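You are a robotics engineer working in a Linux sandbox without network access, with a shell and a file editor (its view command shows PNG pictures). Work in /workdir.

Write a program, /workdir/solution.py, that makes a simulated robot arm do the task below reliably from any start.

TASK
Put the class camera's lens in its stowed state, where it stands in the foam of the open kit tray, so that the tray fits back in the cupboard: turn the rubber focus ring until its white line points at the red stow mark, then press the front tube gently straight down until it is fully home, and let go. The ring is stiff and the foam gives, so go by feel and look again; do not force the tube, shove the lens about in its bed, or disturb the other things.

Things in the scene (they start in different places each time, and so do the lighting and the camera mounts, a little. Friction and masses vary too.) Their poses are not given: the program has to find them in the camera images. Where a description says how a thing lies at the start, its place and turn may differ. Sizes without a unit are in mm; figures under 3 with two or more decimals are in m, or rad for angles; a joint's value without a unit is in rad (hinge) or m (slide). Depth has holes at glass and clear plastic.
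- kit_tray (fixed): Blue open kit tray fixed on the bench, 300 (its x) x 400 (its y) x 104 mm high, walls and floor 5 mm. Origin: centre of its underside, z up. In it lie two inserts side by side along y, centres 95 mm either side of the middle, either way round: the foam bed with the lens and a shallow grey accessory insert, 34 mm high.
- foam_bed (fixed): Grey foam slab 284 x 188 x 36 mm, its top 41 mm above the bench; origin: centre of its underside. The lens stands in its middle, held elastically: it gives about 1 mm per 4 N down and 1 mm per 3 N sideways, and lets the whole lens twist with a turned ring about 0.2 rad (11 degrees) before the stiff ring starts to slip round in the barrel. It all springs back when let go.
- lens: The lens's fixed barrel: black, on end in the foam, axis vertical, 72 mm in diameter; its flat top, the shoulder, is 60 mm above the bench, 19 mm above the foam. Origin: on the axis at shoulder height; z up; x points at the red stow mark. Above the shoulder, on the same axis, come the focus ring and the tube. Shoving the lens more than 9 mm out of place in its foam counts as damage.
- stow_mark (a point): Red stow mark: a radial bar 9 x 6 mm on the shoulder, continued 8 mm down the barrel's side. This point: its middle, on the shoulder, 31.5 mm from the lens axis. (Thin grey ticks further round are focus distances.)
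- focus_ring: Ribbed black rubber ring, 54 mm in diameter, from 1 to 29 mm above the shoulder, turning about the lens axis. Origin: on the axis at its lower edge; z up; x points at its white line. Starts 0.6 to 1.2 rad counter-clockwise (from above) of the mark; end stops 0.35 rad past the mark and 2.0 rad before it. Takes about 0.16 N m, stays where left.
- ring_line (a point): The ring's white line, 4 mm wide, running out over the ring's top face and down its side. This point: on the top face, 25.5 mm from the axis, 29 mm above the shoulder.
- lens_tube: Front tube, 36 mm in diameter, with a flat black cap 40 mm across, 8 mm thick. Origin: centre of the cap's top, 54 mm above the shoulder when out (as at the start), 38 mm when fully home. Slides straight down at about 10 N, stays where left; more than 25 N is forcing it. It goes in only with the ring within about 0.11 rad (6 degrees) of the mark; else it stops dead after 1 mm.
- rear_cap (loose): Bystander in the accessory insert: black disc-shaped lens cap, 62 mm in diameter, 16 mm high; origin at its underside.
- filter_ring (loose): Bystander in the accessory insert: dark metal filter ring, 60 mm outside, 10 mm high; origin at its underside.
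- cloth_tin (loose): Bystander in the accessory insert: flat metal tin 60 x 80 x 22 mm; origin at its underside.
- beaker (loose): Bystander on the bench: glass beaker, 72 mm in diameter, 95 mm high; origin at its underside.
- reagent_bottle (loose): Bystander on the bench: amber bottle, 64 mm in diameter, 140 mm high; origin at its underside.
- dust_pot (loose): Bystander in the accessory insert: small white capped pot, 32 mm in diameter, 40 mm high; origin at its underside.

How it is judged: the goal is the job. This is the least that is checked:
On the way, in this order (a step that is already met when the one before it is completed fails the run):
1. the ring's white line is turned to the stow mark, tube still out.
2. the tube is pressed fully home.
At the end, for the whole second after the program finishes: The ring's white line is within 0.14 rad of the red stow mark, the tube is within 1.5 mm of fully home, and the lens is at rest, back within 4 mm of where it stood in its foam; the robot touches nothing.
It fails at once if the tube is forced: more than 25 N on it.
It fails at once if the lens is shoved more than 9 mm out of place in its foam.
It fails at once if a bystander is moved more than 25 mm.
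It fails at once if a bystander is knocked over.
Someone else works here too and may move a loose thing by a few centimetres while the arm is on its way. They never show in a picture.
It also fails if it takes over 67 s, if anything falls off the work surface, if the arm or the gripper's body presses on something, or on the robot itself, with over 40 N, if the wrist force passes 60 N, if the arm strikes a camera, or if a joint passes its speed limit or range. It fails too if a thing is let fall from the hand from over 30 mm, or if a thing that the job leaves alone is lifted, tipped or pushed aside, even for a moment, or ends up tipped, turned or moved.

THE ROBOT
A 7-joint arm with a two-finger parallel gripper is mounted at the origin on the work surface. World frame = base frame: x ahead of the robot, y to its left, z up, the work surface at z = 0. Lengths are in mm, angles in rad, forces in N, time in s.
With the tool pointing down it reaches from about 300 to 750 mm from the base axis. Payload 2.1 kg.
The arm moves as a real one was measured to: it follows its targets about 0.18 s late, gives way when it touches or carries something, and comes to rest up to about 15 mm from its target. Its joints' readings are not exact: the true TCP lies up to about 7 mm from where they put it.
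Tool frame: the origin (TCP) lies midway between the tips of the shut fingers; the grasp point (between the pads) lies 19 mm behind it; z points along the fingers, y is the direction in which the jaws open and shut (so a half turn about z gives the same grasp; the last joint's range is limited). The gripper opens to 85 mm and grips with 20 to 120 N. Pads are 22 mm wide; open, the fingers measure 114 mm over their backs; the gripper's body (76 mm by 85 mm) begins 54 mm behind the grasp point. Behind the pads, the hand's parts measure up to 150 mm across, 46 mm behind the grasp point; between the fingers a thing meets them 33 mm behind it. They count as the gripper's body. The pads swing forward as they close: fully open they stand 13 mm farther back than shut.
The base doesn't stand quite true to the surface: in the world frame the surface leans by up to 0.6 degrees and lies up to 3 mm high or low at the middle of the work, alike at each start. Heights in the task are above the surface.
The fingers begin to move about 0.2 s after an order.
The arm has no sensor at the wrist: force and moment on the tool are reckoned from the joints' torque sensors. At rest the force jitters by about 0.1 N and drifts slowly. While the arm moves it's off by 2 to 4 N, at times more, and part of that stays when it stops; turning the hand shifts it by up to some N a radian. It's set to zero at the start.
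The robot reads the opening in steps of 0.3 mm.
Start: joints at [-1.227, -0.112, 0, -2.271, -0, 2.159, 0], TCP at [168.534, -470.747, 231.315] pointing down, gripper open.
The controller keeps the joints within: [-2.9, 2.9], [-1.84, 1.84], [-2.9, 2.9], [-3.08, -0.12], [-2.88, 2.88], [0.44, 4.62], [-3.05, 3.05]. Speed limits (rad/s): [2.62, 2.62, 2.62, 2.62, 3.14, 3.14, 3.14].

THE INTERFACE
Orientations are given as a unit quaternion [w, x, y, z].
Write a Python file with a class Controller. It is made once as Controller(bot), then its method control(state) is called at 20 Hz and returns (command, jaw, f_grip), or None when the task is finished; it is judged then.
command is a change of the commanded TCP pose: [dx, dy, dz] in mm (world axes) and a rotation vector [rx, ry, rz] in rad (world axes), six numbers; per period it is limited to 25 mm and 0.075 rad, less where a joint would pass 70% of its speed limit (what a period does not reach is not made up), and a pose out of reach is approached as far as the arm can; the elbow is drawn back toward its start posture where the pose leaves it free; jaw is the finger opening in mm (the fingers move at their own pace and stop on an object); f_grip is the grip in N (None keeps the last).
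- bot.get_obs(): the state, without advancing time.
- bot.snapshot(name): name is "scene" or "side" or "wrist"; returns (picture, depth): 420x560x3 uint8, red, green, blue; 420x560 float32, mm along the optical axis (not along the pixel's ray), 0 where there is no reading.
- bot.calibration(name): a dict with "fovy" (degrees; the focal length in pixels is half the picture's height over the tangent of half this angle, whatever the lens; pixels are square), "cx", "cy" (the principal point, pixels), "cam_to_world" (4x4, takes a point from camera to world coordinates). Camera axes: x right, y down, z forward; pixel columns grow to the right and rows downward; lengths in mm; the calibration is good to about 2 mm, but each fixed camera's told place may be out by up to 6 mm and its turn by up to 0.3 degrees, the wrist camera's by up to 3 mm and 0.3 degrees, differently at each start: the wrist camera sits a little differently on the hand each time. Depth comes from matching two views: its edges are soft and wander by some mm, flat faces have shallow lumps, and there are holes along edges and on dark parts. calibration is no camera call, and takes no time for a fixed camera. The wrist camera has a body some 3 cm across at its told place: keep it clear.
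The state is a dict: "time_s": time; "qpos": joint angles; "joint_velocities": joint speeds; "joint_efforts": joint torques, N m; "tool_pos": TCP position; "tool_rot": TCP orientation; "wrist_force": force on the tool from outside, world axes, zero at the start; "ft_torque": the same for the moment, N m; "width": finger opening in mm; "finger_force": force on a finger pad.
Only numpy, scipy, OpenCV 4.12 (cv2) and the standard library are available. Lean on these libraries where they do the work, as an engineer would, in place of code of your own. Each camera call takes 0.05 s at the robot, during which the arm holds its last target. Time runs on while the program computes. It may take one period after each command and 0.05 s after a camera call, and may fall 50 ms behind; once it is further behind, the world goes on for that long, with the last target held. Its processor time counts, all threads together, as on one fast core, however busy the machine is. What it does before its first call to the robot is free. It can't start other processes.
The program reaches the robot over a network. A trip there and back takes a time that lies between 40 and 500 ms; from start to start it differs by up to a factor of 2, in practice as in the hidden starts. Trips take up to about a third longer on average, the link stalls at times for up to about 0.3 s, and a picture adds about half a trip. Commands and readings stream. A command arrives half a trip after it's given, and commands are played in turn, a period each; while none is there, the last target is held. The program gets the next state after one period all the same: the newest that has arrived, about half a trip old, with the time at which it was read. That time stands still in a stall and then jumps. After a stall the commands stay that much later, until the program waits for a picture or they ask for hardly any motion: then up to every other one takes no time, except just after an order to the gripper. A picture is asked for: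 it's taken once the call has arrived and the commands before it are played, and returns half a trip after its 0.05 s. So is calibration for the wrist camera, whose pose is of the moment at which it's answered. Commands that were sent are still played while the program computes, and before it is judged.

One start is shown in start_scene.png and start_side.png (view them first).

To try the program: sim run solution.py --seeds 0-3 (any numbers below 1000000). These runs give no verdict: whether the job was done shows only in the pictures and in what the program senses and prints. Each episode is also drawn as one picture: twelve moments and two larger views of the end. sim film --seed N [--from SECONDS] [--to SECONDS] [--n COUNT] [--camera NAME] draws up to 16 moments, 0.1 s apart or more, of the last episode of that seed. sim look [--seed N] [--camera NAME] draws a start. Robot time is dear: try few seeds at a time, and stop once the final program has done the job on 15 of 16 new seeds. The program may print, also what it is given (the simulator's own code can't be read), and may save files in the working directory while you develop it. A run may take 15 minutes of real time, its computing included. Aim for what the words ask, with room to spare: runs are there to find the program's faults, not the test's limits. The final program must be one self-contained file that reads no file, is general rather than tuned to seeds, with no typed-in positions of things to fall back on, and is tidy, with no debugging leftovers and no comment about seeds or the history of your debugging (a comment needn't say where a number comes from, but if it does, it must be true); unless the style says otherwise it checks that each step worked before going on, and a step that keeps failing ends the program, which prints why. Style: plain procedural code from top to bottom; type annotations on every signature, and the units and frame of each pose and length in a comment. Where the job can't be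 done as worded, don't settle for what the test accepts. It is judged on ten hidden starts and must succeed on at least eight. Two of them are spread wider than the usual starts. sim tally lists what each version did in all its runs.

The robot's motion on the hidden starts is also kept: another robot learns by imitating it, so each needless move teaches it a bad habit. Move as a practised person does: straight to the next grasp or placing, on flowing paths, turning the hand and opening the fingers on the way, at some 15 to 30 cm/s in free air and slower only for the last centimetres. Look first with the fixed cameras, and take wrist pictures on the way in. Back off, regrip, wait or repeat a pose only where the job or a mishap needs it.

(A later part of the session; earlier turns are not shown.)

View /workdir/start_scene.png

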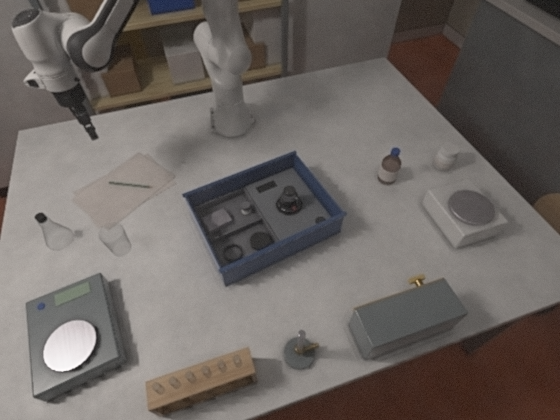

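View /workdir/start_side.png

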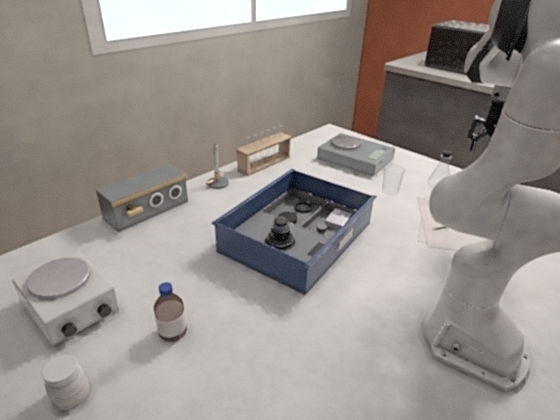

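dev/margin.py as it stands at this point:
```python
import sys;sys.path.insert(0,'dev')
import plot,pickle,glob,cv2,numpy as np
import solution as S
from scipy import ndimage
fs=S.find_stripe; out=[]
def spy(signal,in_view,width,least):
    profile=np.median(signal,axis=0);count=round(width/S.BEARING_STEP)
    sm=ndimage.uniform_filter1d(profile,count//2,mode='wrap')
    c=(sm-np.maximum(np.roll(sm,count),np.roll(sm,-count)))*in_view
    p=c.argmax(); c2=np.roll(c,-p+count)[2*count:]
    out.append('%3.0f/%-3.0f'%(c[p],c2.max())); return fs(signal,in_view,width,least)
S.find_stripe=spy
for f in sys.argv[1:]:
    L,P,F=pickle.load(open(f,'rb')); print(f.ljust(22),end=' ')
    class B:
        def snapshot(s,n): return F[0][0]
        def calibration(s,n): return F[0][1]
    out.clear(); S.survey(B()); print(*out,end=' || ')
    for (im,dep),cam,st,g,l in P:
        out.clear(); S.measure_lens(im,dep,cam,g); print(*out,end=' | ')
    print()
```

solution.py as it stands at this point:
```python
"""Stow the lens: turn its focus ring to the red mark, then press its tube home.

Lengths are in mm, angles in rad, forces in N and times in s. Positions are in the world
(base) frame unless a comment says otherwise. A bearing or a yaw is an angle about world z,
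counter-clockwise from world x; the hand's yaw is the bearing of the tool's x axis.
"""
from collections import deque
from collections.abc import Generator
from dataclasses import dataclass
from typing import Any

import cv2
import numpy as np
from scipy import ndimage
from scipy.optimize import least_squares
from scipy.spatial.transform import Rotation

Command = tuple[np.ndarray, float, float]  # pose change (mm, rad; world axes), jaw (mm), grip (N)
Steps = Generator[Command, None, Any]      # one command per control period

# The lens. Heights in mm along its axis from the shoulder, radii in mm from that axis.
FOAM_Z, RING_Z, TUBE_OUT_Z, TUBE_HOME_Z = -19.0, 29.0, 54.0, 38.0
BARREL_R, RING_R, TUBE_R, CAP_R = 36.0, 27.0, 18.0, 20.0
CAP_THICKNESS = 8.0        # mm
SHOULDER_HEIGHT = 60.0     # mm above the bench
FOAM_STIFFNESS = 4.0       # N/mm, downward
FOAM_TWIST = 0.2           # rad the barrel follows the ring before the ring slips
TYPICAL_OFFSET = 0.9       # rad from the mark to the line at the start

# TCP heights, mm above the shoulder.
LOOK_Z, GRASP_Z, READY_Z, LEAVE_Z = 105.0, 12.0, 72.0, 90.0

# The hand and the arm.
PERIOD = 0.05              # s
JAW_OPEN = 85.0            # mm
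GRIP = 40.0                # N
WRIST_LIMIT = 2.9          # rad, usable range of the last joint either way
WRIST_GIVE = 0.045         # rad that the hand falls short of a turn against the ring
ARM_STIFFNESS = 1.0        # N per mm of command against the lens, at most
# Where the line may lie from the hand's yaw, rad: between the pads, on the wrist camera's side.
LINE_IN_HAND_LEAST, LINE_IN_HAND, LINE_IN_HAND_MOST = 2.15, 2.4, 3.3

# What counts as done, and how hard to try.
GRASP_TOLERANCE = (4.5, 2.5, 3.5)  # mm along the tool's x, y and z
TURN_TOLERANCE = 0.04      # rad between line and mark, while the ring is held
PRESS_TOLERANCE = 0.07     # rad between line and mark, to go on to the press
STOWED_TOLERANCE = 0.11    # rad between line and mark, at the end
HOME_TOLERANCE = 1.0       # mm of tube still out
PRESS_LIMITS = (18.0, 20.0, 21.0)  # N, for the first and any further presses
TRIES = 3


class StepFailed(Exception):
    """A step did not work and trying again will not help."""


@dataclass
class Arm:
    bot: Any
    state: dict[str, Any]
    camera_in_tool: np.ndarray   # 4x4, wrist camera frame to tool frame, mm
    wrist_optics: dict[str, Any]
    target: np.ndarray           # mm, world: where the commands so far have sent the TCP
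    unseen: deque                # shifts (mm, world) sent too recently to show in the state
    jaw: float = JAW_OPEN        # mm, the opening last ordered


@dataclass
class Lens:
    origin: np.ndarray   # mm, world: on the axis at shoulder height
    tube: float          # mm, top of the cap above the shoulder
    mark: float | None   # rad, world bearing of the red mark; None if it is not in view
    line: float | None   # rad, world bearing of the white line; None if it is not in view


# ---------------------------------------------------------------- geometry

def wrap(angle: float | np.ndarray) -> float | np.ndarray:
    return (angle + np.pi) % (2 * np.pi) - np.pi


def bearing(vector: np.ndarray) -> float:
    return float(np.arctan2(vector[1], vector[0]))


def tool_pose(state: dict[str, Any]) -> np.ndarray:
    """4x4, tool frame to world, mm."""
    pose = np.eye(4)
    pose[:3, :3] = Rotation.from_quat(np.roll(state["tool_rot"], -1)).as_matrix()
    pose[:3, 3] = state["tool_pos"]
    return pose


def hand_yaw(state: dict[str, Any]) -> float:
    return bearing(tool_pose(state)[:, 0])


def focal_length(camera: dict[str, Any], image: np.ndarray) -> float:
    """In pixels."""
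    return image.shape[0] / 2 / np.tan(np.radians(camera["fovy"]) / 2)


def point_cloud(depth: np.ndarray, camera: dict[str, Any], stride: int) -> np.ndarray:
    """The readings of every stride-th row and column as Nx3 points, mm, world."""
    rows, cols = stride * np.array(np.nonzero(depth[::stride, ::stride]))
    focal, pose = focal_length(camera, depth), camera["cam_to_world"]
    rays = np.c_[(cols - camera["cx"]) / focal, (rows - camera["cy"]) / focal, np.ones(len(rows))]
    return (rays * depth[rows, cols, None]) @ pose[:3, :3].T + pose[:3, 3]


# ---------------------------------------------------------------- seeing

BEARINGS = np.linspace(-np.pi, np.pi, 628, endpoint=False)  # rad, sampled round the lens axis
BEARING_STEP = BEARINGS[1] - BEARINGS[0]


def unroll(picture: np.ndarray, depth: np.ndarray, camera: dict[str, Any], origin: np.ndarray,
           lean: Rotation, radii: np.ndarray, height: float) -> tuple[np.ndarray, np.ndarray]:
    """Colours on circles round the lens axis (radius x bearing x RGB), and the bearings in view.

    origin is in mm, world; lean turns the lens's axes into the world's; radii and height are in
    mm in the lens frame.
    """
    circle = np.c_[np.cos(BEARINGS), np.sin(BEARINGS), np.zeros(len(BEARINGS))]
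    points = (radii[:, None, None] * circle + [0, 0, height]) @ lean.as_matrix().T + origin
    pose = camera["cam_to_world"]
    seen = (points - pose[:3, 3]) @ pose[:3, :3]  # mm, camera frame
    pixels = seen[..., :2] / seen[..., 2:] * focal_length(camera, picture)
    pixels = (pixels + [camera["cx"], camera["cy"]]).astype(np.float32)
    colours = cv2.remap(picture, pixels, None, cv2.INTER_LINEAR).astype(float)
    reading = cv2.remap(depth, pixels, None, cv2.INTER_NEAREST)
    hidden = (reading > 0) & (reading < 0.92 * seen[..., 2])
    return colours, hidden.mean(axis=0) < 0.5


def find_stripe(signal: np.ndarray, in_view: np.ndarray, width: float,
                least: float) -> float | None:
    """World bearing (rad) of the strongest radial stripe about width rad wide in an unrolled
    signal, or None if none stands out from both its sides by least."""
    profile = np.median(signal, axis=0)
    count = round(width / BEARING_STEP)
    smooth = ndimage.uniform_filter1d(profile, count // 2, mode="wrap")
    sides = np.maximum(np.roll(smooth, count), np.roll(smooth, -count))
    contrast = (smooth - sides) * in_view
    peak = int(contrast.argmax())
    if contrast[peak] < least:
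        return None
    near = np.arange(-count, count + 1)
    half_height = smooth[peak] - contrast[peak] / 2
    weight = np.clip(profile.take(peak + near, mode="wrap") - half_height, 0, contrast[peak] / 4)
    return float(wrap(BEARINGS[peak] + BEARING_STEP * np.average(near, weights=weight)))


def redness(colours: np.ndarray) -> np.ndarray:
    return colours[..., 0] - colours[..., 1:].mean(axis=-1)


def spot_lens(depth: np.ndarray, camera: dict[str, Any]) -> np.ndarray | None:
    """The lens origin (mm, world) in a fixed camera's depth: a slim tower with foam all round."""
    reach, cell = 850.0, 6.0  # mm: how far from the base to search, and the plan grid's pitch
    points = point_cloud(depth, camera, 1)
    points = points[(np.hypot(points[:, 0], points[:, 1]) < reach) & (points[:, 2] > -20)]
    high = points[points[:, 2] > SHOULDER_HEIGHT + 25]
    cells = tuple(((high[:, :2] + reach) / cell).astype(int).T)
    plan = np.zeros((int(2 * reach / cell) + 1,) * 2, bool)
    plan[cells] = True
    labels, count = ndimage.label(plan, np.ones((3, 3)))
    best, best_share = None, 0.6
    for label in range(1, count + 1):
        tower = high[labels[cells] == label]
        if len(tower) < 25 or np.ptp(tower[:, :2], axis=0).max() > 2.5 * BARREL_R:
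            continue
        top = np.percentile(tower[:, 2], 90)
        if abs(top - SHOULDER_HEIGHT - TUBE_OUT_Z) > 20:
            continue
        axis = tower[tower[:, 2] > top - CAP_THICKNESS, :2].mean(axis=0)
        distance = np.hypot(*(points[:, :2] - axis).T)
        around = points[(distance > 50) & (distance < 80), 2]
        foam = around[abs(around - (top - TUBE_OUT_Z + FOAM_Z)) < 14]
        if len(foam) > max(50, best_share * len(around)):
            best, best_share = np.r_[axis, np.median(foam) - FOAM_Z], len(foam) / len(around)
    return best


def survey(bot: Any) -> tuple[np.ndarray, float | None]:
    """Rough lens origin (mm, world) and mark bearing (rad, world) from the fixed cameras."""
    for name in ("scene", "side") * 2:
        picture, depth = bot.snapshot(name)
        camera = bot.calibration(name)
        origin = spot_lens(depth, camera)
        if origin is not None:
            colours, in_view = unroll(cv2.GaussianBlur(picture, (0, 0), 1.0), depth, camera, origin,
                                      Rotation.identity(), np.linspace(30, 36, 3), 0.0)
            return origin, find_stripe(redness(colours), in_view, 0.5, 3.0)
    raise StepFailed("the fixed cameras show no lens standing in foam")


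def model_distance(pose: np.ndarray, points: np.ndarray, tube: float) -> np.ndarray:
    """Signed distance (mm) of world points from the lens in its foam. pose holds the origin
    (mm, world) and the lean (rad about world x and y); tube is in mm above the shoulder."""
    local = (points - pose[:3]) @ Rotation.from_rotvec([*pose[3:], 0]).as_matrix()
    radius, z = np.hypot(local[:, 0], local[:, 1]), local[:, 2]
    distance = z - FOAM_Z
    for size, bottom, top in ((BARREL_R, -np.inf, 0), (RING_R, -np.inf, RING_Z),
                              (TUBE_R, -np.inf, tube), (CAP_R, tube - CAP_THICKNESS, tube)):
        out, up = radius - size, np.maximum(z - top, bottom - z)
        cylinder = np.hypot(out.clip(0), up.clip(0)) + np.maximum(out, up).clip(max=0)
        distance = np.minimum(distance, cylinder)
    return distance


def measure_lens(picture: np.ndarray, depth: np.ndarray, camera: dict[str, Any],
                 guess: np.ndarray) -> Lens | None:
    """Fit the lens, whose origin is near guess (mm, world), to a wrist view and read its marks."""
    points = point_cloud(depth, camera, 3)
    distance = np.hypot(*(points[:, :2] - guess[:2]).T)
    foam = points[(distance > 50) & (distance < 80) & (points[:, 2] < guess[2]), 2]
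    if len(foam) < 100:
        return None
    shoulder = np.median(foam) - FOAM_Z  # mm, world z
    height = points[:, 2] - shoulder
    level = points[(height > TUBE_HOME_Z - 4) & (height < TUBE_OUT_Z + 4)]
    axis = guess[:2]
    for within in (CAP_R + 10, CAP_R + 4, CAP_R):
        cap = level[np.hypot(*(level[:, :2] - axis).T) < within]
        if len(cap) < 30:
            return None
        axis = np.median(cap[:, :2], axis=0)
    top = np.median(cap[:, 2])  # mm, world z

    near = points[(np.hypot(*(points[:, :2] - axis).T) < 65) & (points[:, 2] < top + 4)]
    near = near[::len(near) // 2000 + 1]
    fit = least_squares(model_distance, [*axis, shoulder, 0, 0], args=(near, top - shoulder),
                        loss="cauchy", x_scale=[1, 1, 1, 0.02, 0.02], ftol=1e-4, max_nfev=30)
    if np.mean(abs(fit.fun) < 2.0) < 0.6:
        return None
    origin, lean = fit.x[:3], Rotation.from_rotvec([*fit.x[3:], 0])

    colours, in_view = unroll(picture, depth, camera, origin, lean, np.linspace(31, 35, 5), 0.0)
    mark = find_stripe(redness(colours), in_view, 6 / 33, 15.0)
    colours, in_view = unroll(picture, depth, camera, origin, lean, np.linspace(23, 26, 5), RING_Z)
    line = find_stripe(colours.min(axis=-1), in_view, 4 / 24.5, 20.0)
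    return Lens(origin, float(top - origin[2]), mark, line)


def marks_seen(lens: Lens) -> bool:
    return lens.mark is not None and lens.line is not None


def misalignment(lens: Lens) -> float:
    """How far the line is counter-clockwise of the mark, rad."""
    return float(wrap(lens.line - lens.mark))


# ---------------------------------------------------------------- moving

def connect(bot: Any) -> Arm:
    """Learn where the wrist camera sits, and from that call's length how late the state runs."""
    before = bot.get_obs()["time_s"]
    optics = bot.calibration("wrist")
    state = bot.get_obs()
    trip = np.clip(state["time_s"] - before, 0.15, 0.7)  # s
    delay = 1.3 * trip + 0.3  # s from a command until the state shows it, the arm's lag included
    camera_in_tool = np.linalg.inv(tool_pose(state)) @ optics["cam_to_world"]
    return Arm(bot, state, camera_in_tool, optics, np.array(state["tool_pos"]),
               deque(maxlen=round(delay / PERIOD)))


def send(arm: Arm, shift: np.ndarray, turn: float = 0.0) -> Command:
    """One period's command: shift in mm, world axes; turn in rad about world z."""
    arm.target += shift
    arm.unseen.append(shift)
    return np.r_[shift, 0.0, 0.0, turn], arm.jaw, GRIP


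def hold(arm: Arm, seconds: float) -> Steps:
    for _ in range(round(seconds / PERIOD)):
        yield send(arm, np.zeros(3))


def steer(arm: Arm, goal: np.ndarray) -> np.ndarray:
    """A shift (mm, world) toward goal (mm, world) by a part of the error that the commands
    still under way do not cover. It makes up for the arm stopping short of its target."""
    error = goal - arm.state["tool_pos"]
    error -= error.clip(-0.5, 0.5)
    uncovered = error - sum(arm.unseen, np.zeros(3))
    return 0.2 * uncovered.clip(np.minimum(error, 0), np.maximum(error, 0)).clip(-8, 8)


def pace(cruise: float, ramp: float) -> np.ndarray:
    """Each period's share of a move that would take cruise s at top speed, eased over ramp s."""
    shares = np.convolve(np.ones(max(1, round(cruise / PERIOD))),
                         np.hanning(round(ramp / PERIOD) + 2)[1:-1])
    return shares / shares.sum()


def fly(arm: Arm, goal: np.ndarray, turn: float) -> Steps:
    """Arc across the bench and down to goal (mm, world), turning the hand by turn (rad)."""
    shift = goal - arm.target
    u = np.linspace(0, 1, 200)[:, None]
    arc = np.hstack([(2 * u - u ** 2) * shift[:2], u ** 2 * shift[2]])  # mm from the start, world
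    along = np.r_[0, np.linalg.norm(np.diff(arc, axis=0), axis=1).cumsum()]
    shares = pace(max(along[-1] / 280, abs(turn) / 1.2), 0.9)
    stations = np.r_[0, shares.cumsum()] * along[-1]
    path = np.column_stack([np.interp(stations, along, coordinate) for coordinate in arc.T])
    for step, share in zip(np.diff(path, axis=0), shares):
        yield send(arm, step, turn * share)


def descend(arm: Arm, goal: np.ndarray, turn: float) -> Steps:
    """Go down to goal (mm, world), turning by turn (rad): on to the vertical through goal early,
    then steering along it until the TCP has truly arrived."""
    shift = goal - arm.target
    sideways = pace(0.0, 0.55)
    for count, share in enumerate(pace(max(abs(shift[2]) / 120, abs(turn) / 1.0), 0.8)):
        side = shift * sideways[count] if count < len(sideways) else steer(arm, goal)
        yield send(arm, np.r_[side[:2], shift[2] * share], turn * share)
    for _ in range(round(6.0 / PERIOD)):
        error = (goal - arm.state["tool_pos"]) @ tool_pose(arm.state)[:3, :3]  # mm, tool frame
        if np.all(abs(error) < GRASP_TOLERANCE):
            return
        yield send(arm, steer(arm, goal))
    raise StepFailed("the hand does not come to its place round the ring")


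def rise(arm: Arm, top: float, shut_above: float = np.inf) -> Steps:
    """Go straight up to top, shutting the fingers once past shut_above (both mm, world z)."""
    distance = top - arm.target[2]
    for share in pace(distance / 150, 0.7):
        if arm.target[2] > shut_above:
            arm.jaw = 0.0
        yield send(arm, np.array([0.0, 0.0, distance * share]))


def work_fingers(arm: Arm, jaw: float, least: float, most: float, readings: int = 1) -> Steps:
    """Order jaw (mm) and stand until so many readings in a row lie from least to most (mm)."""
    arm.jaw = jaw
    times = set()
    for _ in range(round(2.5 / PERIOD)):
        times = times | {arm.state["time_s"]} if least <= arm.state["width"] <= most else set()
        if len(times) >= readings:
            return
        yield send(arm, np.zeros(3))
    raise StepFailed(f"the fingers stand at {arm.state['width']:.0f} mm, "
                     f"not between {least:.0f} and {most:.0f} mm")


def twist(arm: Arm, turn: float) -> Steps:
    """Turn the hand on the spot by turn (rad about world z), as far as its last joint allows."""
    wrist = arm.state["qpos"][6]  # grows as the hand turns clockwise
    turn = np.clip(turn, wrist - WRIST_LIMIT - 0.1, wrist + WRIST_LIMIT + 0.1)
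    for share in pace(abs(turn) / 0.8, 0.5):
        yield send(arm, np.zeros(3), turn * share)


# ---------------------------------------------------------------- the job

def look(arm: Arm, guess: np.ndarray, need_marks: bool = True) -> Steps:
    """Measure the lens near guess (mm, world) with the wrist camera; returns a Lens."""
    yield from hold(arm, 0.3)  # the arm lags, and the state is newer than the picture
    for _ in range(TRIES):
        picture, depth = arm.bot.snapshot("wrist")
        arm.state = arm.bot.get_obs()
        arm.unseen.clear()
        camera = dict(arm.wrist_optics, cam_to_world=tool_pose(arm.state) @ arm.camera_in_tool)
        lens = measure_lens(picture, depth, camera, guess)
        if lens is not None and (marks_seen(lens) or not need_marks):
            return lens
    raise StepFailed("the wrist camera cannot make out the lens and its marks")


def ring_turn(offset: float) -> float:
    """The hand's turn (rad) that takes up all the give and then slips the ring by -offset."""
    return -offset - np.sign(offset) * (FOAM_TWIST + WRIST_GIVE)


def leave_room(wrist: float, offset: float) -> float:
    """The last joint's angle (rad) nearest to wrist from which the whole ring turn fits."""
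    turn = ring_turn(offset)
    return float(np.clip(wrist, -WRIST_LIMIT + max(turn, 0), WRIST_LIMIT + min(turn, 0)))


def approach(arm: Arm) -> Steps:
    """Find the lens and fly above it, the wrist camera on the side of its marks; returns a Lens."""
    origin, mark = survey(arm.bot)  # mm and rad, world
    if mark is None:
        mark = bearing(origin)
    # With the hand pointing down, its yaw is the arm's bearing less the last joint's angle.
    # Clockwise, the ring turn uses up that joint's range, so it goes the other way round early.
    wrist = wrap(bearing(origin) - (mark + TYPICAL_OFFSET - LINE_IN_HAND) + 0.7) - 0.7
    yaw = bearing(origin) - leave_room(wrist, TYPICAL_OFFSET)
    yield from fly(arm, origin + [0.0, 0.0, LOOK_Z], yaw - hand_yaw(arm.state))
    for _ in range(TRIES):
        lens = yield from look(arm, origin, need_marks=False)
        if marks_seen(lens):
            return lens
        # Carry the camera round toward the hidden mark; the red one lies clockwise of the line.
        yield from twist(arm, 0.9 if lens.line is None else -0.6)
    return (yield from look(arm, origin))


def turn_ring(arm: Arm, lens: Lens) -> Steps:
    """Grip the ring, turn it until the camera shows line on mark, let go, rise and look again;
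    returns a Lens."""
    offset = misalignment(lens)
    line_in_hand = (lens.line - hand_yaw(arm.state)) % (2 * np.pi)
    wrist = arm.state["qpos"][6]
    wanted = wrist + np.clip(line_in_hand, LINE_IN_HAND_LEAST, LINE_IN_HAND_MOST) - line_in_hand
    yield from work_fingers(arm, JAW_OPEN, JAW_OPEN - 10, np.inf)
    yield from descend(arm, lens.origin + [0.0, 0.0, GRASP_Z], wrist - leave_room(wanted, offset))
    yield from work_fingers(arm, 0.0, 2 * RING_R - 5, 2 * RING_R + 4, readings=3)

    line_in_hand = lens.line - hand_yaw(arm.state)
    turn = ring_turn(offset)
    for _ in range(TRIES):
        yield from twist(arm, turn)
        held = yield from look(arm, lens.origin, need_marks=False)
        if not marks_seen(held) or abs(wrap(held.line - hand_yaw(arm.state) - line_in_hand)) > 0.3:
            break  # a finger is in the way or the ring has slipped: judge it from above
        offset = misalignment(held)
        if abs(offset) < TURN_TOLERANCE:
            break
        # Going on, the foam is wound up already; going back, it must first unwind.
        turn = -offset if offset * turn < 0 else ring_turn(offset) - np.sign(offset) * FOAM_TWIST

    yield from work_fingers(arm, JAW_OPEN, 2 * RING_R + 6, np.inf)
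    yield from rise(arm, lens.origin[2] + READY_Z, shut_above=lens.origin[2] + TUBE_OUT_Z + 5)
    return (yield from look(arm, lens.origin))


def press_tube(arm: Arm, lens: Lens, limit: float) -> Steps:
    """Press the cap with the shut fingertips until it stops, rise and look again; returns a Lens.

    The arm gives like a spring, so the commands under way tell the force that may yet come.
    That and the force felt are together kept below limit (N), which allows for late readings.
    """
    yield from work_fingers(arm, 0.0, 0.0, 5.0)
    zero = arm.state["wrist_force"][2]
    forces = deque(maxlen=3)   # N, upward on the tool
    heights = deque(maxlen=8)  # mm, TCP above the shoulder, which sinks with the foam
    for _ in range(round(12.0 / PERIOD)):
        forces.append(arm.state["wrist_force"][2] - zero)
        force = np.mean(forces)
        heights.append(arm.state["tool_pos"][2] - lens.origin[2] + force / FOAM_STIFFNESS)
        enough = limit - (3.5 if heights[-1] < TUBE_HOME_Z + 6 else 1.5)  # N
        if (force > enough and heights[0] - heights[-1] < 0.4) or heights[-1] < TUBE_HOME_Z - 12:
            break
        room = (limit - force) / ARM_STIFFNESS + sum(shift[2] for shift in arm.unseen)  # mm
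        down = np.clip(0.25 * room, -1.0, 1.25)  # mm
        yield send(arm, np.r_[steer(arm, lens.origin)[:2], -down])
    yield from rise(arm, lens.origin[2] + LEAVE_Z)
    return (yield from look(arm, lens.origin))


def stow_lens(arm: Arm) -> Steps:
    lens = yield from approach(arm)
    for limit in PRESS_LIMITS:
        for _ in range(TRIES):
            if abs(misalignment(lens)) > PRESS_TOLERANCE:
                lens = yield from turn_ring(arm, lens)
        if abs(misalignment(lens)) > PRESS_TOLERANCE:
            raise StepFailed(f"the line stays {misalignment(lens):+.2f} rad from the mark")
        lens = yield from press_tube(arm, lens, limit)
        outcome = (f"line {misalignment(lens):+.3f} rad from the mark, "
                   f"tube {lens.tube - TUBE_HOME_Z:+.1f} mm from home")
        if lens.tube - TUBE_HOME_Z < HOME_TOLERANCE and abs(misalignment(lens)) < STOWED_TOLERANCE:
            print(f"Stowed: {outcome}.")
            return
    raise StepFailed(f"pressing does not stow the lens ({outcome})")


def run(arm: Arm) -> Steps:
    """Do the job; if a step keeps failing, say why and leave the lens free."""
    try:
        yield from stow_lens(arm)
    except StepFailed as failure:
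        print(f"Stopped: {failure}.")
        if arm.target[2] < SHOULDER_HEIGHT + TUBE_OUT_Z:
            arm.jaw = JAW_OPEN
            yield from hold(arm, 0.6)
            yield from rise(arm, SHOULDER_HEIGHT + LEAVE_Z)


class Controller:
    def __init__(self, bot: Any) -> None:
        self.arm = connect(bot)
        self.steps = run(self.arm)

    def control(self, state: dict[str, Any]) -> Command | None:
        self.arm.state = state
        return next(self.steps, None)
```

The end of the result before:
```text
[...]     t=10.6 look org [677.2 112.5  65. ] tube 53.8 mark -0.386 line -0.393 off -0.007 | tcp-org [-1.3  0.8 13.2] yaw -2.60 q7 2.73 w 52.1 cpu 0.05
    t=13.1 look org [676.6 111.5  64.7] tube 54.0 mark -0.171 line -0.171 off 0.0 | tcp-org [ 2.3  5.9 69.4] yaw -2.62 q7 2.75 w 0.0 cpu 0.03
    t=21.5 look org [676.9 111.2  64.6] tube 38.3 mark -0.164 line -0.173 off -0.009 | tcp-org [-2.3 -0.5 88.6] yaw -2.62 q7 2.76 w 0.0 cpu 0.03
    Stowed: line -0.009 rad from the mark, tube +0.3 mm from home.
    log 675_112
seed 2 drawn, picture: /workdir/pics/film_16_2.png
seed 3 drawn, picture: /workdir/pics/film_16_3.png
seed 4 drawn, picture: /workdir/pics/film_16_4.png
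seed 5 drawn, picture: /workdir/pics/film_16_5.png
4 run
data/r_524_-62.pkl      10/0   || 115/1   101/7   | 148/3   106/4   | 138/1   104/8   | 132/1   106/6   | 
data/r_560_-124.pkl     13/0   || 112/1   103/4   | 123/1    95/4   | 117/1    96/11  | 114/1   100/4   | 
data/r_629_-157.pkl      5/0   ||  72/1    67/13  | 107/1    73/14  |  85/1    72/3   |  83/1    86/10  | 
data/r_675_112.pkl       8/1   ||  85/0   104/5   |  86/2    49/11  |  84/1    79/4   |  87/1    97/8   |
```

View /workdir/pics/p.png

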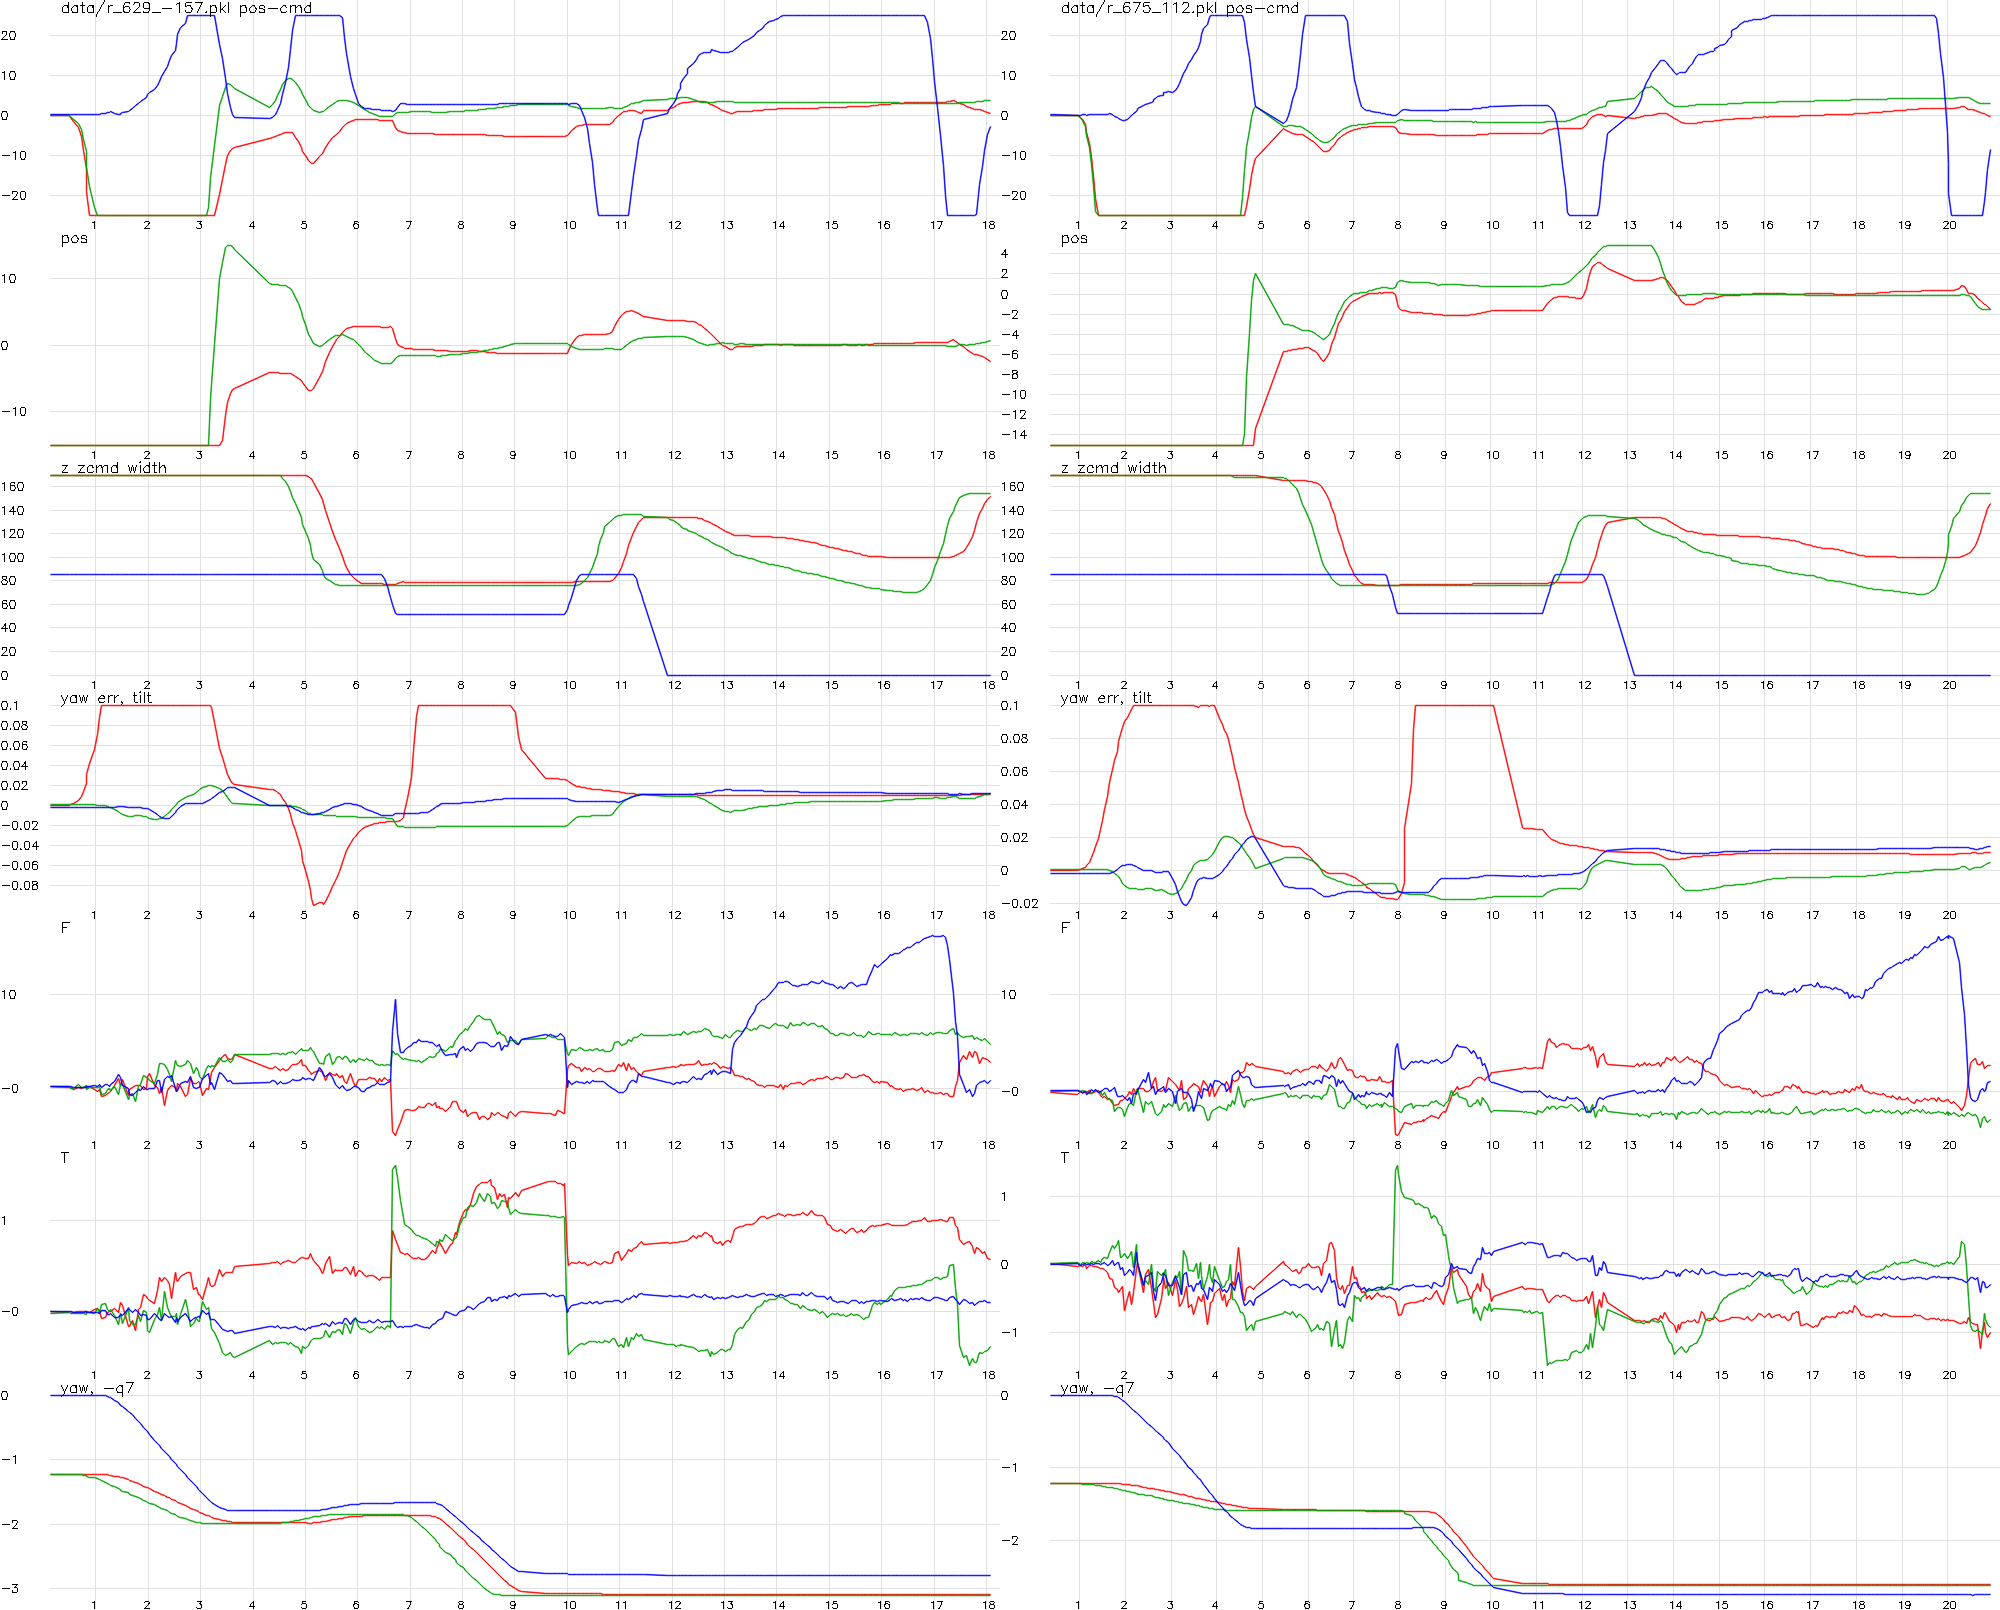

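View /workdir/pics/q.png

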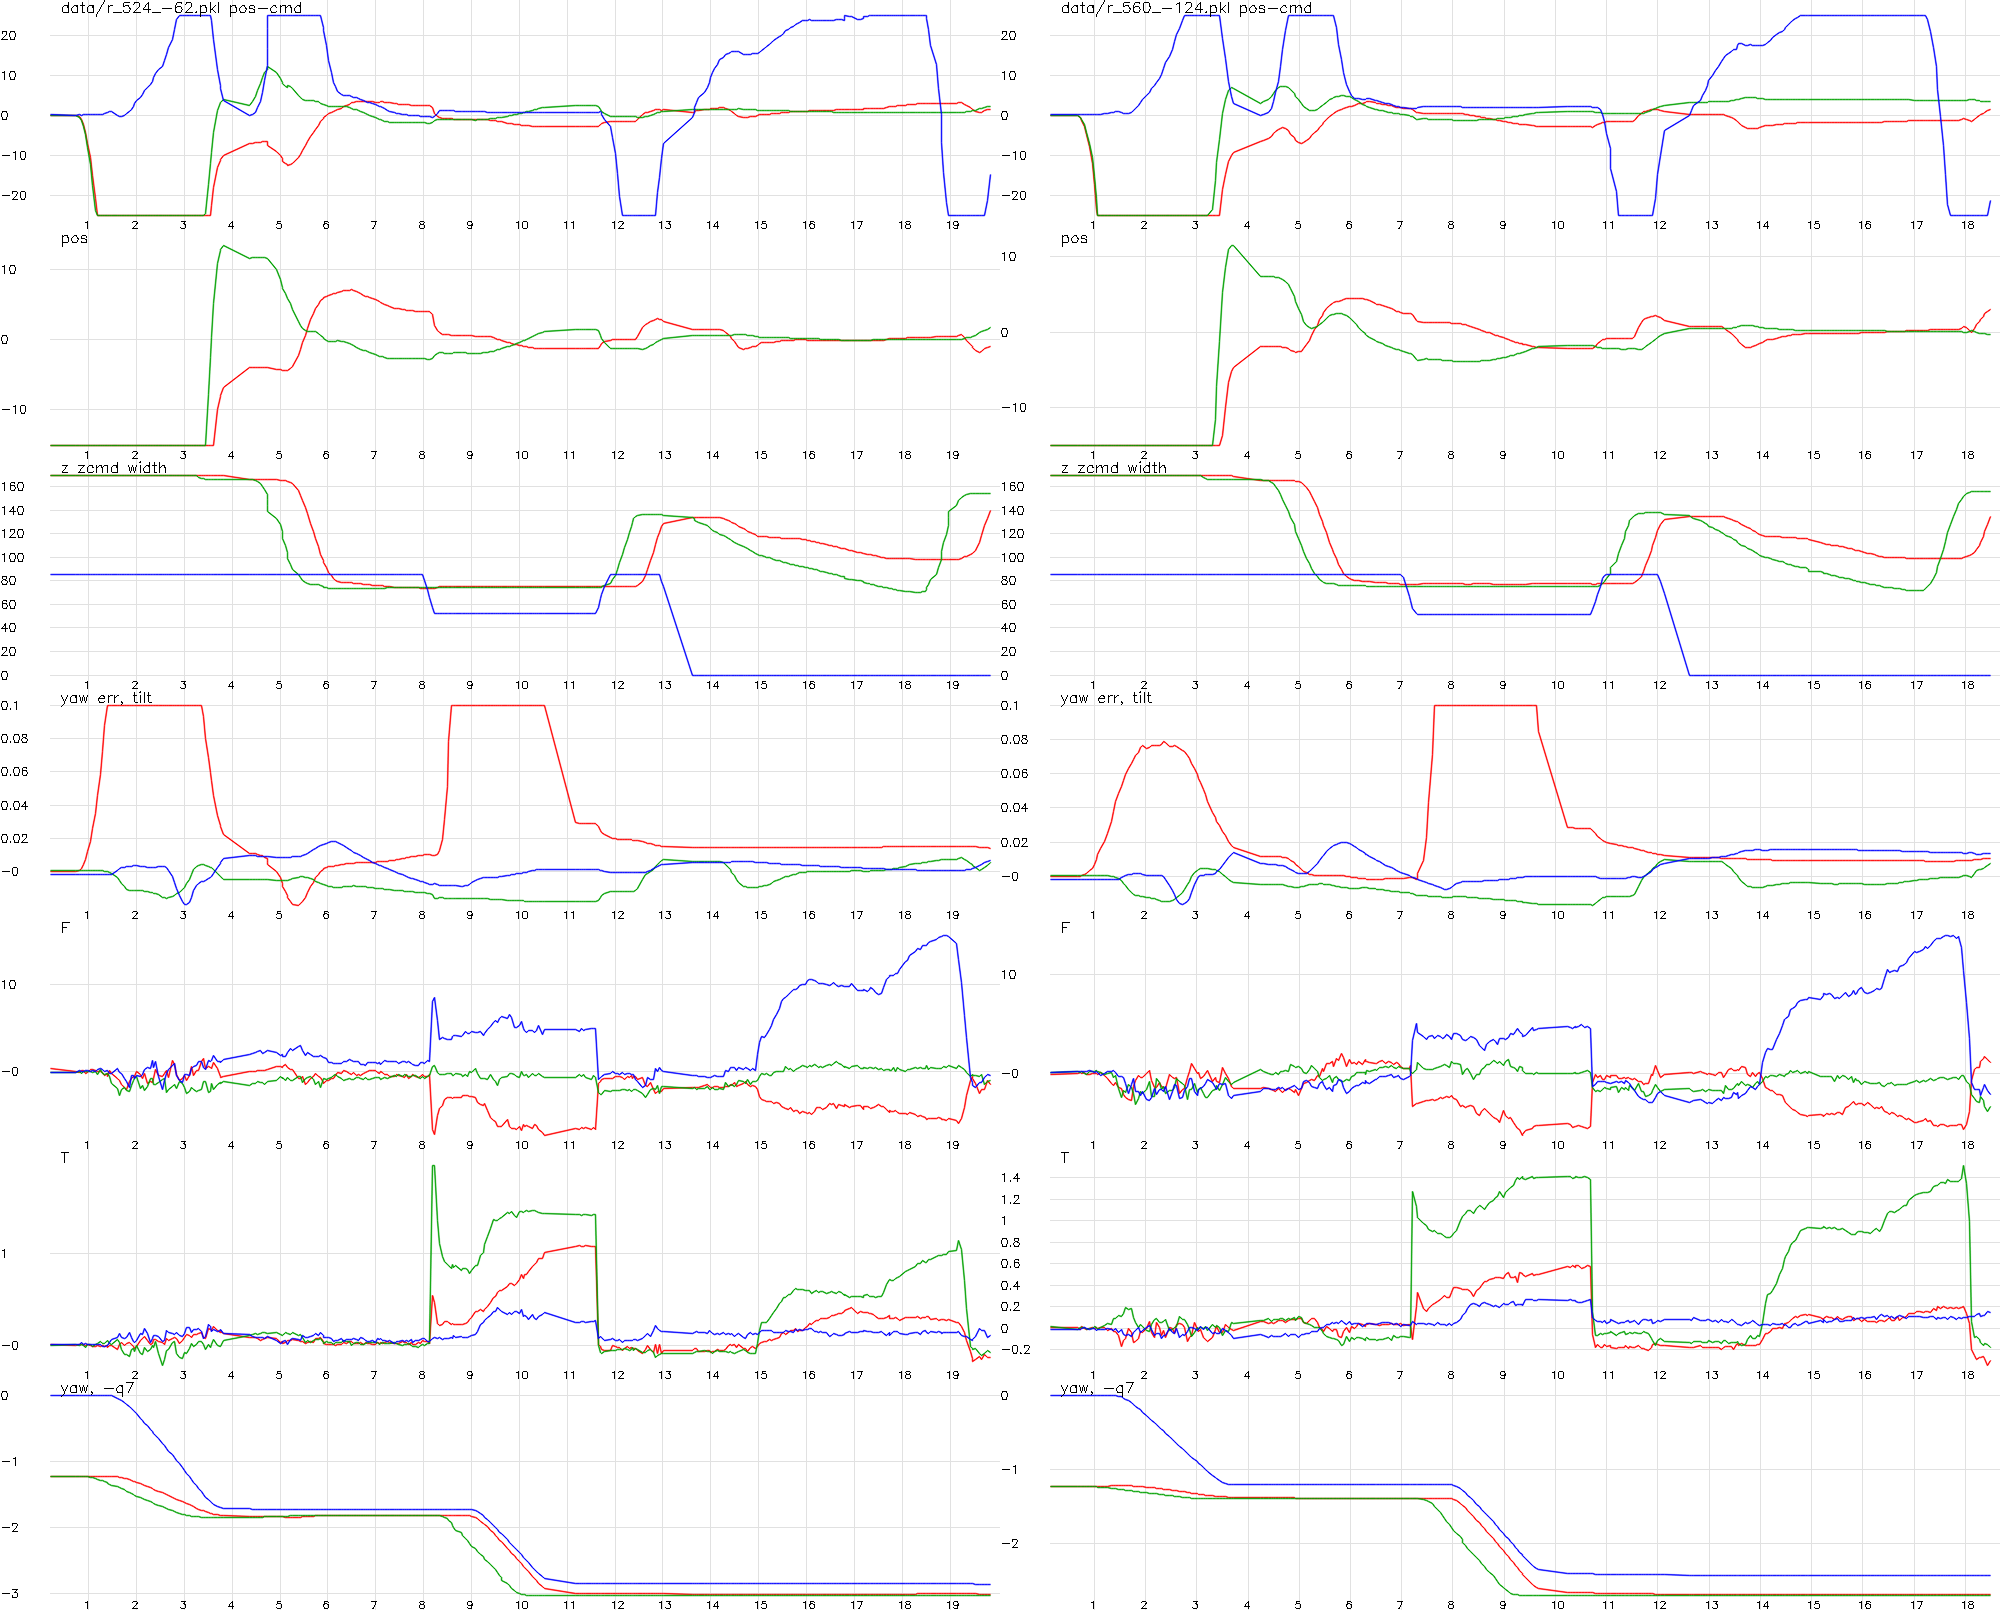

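```bash
cd /workdir; python3 - <<'E'
s=open('solution.py').read()
def rep(a,b,n=1):
    global s
    assert s.count(a)==n,(a,s.count(a)); s=s.replace(a,b)
rep('''    then steering along it until the TCP has truly arrived."""''','''    down along it, and then steering out what the arm has fallen short."""''')
rep('''        side = shift * sideways[count] if count < len(sideways) else steer(arm, goal)
        yield send(arm, np.r_[side[:2], shift[2] * share], turn * share)
''','''        side = sideways[count] if count < len(sideways) else 0.0
        yield send(arm, shift * [side, side, share], turn * share)
''')
rep('0.5, 3.0)','0.5, 2.5)')
rep('+ 0.7) - 0.7','+ 0.8) - 0.8')
open('solution.py','w').write(s)
E
mv data/r_* data/old
cat solution.py dev/tail.py > dev/m1.py; cat >> dev/m1.py <<'E'
# overshoot the first turn, so that it has to come back while holding
_rt=ring_turn;_tw=twist;_n=[0]
def twist(arm,turn):
    _n[0]+=1
    yield from _tw(arm,turn-(0.15 if _n[0]==1 else 0))
E
cat solution.py dev/tail.py > dev/m2.py; cat >> dev/m2.py <<'E'
# the first turn stops short and is believed, so that the press is blocked
_mis=misalignment;_pt=press_tube;_lie=[True]
def misalignment(l): return _mis(l)-(0.25 if _lie[0] else 0)
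def press_tube(arm,lens,limit):
    _lie[0]=False
    return (yield from _pt(arm,lens,limit))
E
cat solution.py dev/tail.py > dev/m3.py; cat >> dev/m3.py <<'E'
# the fixed camera's mark bearing is far off, sending the wrist the other way round
_s2=survey
def survey(bot):
    o,m=_s2(bot); return o,m-1.6
E
cat solution.py dev/tail.py > dev/m4.py; cat >> dev/m4.py <<'E'
# the fixed camera's mark bearing is far off, hiding the red mark at the first look
_s2=survey
def survey(bot):
    o,m=_s2(bot); return o,m+1.2
E
sim run dev/m1.py --seeds 5; sim run dev/m2.py --seeds 6; sim run dev/m3.py --seeds 7;  sim run dev/m4.py --seeds 8; python3 dev/margin.py data/r_*
```

```text
seed 5: ran (24.67 s)
  peaks (forces smoothed over 0.04 s; joint_speed as a share of its limit): {'wrist_N': 14.18, 'joint_speed': 0.28}
  printed:
    survey [675.1 112.4  62.8] -0.19485217703206414 delay ticks 15
    t=5.4 look org [676.7 112.4  63.7] tube 54.2 mark -0.178 line 0.601 off 0.779 | tcp-org [ -5.   -3.  101.7] yaw -1.58 q7 1.85 w 85.0 cpu 0.03
    t=10.8 look org [677.3 112.1  64.9] tube 53.6 mark -0.386 line -0.512 off -0.126 | tcp-org [-2.3  0.5 12.9] yaw -2.72 q7 2.85 w 52.1 cpu 0.03
    t=12.7 look org [676.6 113.5  64.5] tube 53.4 mark 0.03 line 0.0 off -0.029 | tcp-org [-2.1 -0.6 12.6] yaw -2.22 q7 2.38 w 52.1 cpu 0.04
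    t=15.2 look org [676.3 112.5  64.6] tube 54.1 mark -0.176 line -0.2 off -0.024 | tcp-org [-0.9  3.6 69.6] yaw -2.21 q7 2.37 w 0.0 cpu 0.02
    t=23.2 look org [676.9 111.8  64.5] tube 38.4 mark -0.163 line -0.19 off -0.027 | tcp-org [ 9.2  1.2 88.1] yaw -2.21 q7 2.36 w 0.0 cpu 0.03
    Stowed: line -0.027 rad from the mark, tube +0.4 mm from home.
    log 675_112
seed 5 drawn, picture: /workdir/pics/film_17_5.png
1 run
seed 6: ran (32.8 s)
  peaks (forces smoothed over 0.04 s; joint_speed as a share of its limit): {'wrist_N': 17.51, 'joint_speed': 0.24}
  printed:
    survey [663.8 -54.6  66. ] -0.0732895573124166 delay ticks 10
    t=4.4 look org [661.1 -60.2  70.1] tube 53.5 mark -0.084 line 0.689 off 0.523 | tcp-org [-2.4  5.1 99.6] yaw -1.56 q7 1.56 w 85.0 cpu 0.03
    t=8.9 look org [661.6 -59.6  69.6] tube 52.4 mark -0.283 line -0.03 off 0.003 | tcp-org [-2.6 -0.5 14.3] yaw -2.31 q7 2.21 w 51.1 cpu 0.04
    t=11.1 look org [659.8 -59.6  70.2] tube 53.5 mark -0.095 line 0.146 off -0.009 | tcp-org [ 0.5  0.5 70.1] yaw -2.33 q7 2.22 w 0.0 cpu 0.03
    t=17.4 look org [659.7 -60.1  70.4] tube 51.6 mark -0.088 line 0.155 off 0.243 | tcp-org [ 2.7  1.6 87.5] yaw -2.33 q7 2.22 w 0.0 cpu 0.03
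    t=22.5 look org [660.1 -60.2  69.7] tube 51.0 mark -0.299 line -0.312 off -0.013 | tcp-org [-0.6  1.6 14.7] yaw -2.80 q7 2.69 w 51.1 cpu 0.04
    t=24.7 look org [659.4 -60.1  70.2] tube 51.7 mark -0.094 line -0.119 off -0.024 | tcp-org [-0.3  1.3 70.2] yaw -2.82 q7 2.70 w 0.0 cpu 0.04
    t=31.4 look org [659.1 -60.4  70.3] tube 37.7 mark -0.096 line -0.118 off -0.022 | tcp-org [ 4.4  0.3 87.9] yaw -2.82 q7 2.71 w 0.0 cpu 0.03
    Stowed: line -0.022 rad from the mark, tube -0.3 mm from home.
    log 663_-54
seed 6 drawn, picture: /workdir/pics/film_18_6.png
1 run
seed 7: ran (21.61 s)
  peaks (forces smoothed over 0.04 s; joint_speed as a share of its limit): {'wrist_N': 17.64, 'joint_speed': 0.26}
  printed:
    survey [632.2  24.1  65.7] -0.2977810387799913 delay ticks 10
    t=5.8 look org [634.5  17.   66.1] tube 54.1 mark -0.226 line 0.382 off 0.608 | tcp-org [ -8.6   9.3 103.9] yaw 2.86 q7 -2.76 w 85.0 cpu 0.03
    t=11.1 look org [634.9  17.2  66.2] tube 53.1 mark -0.442 line -0.421 off 0.021 | tcp-org [ 0.1 -0.4 13.9] yaw 2.20 q7 -2.17 w 51.7 cpu 0.04
    t=13.6 look org [633.9  17.8  66.4] tube 53.9 mark -0.236 line -0.223 off 0.013 | tcp-org [ 1.1 -5.7 69.9] yaw 2.19 q7 -2.16 w 0.0 cpu 0.05
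    t=20.2 look org [633.9  17.7  66.4] tube 38.1 mark -0.233 line -0.219 off 0.014 | tcp-org [ 1.7  0.4 87.8] yaw 2.19 q7 -2.15 w 0.0 cpu 0.03
    Stowed: line +0.014 rad from the mark, tube +0.1 mm from home.
    log 632_24
seed 7 drawn, picture: /workdir/pics/film_19_7.png
1 run
seed 8: ran (22.55 s)
  peaks (forces smoothed over 0.04 s; joint_speed as a share of its limit): {'wrist_N': 16.22, 'joint_speed': 0.26}
  printed:
    survey [489.8 224.5  54.5] 0.4105371986130608 delay ticks 10
    t=5.1 look org [484.6 226.7  64.7] tube 54.1 mark None line 1.304 off None | tcp-org [-0.1 -4.1 94. ] yaw 0.11 q7 0.35 w 85.0 cpu 0.03
    t=7.0 look org [484.2 226.   64.7] tube 54.0 mark 0.296 line 1.309 off 1.013 | tcp-org [ 2.7 -7.  92.3] yaw -0.47 q7 0.93 w 85.0 cpu 0.03
    t=12.4 look org [483.7 227.1  64.9] tube 52.6 mark 0.083 line 0.073 off -0.011 | tcp-org [-1.3 -2.6 13. ] yaw -2.09 q7 2.52 w 51.7 cpu 0.04
    t=14.7 look org [482.3 226.2  64.9] tube 54.0 mark 0.277 line 0.261 off -0.015 | tcp-org [ 1.7  0.7 68.5] yaw -2.11 q7 2.53 w 0.3 cpu 0.04
    t=21.1 look org [482.5 225.8  64.9] tube 38.1 mark 0.288 line 0.274 off -0.014 | tcp-org [-1.1  1.7 86.5] yaw -2.11 q7 2.53 w 0.0 cpu 0.03
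    Stowed: line -0.014 rad from the mark, tube +0.1 mm from home.
    log 489_224
seed 8 drawn, picture: /workdir/pics/film_20_8.png
1 run
data/r_489_224.pkl       5/0   ||   1/1    76/6   |  25/1    78/9   |  96/1    59/13  |  88/1    74/11  |  86/1    84/8   | 
data/r_632_24.pkl       13/1   || 110/0   101/7   | 138/1    98/6   | 123/1   100/8   | 122/0   100/5   | 
data/r_663_-54.pkl       8/1   ||  71/0    80/8   |  97/1    77/14  |  81/0    64/8   |  77/1    73/6   | 107/1    71/10  |  89/0    76/11  |  85/0    82/9   | 
data/r_675_112.pkl       8/1   ||  87/1   103/5   |  85/1    66/22  | 126/6    93/11  |  84/1    63/5   |  86/1    97/7   |
```

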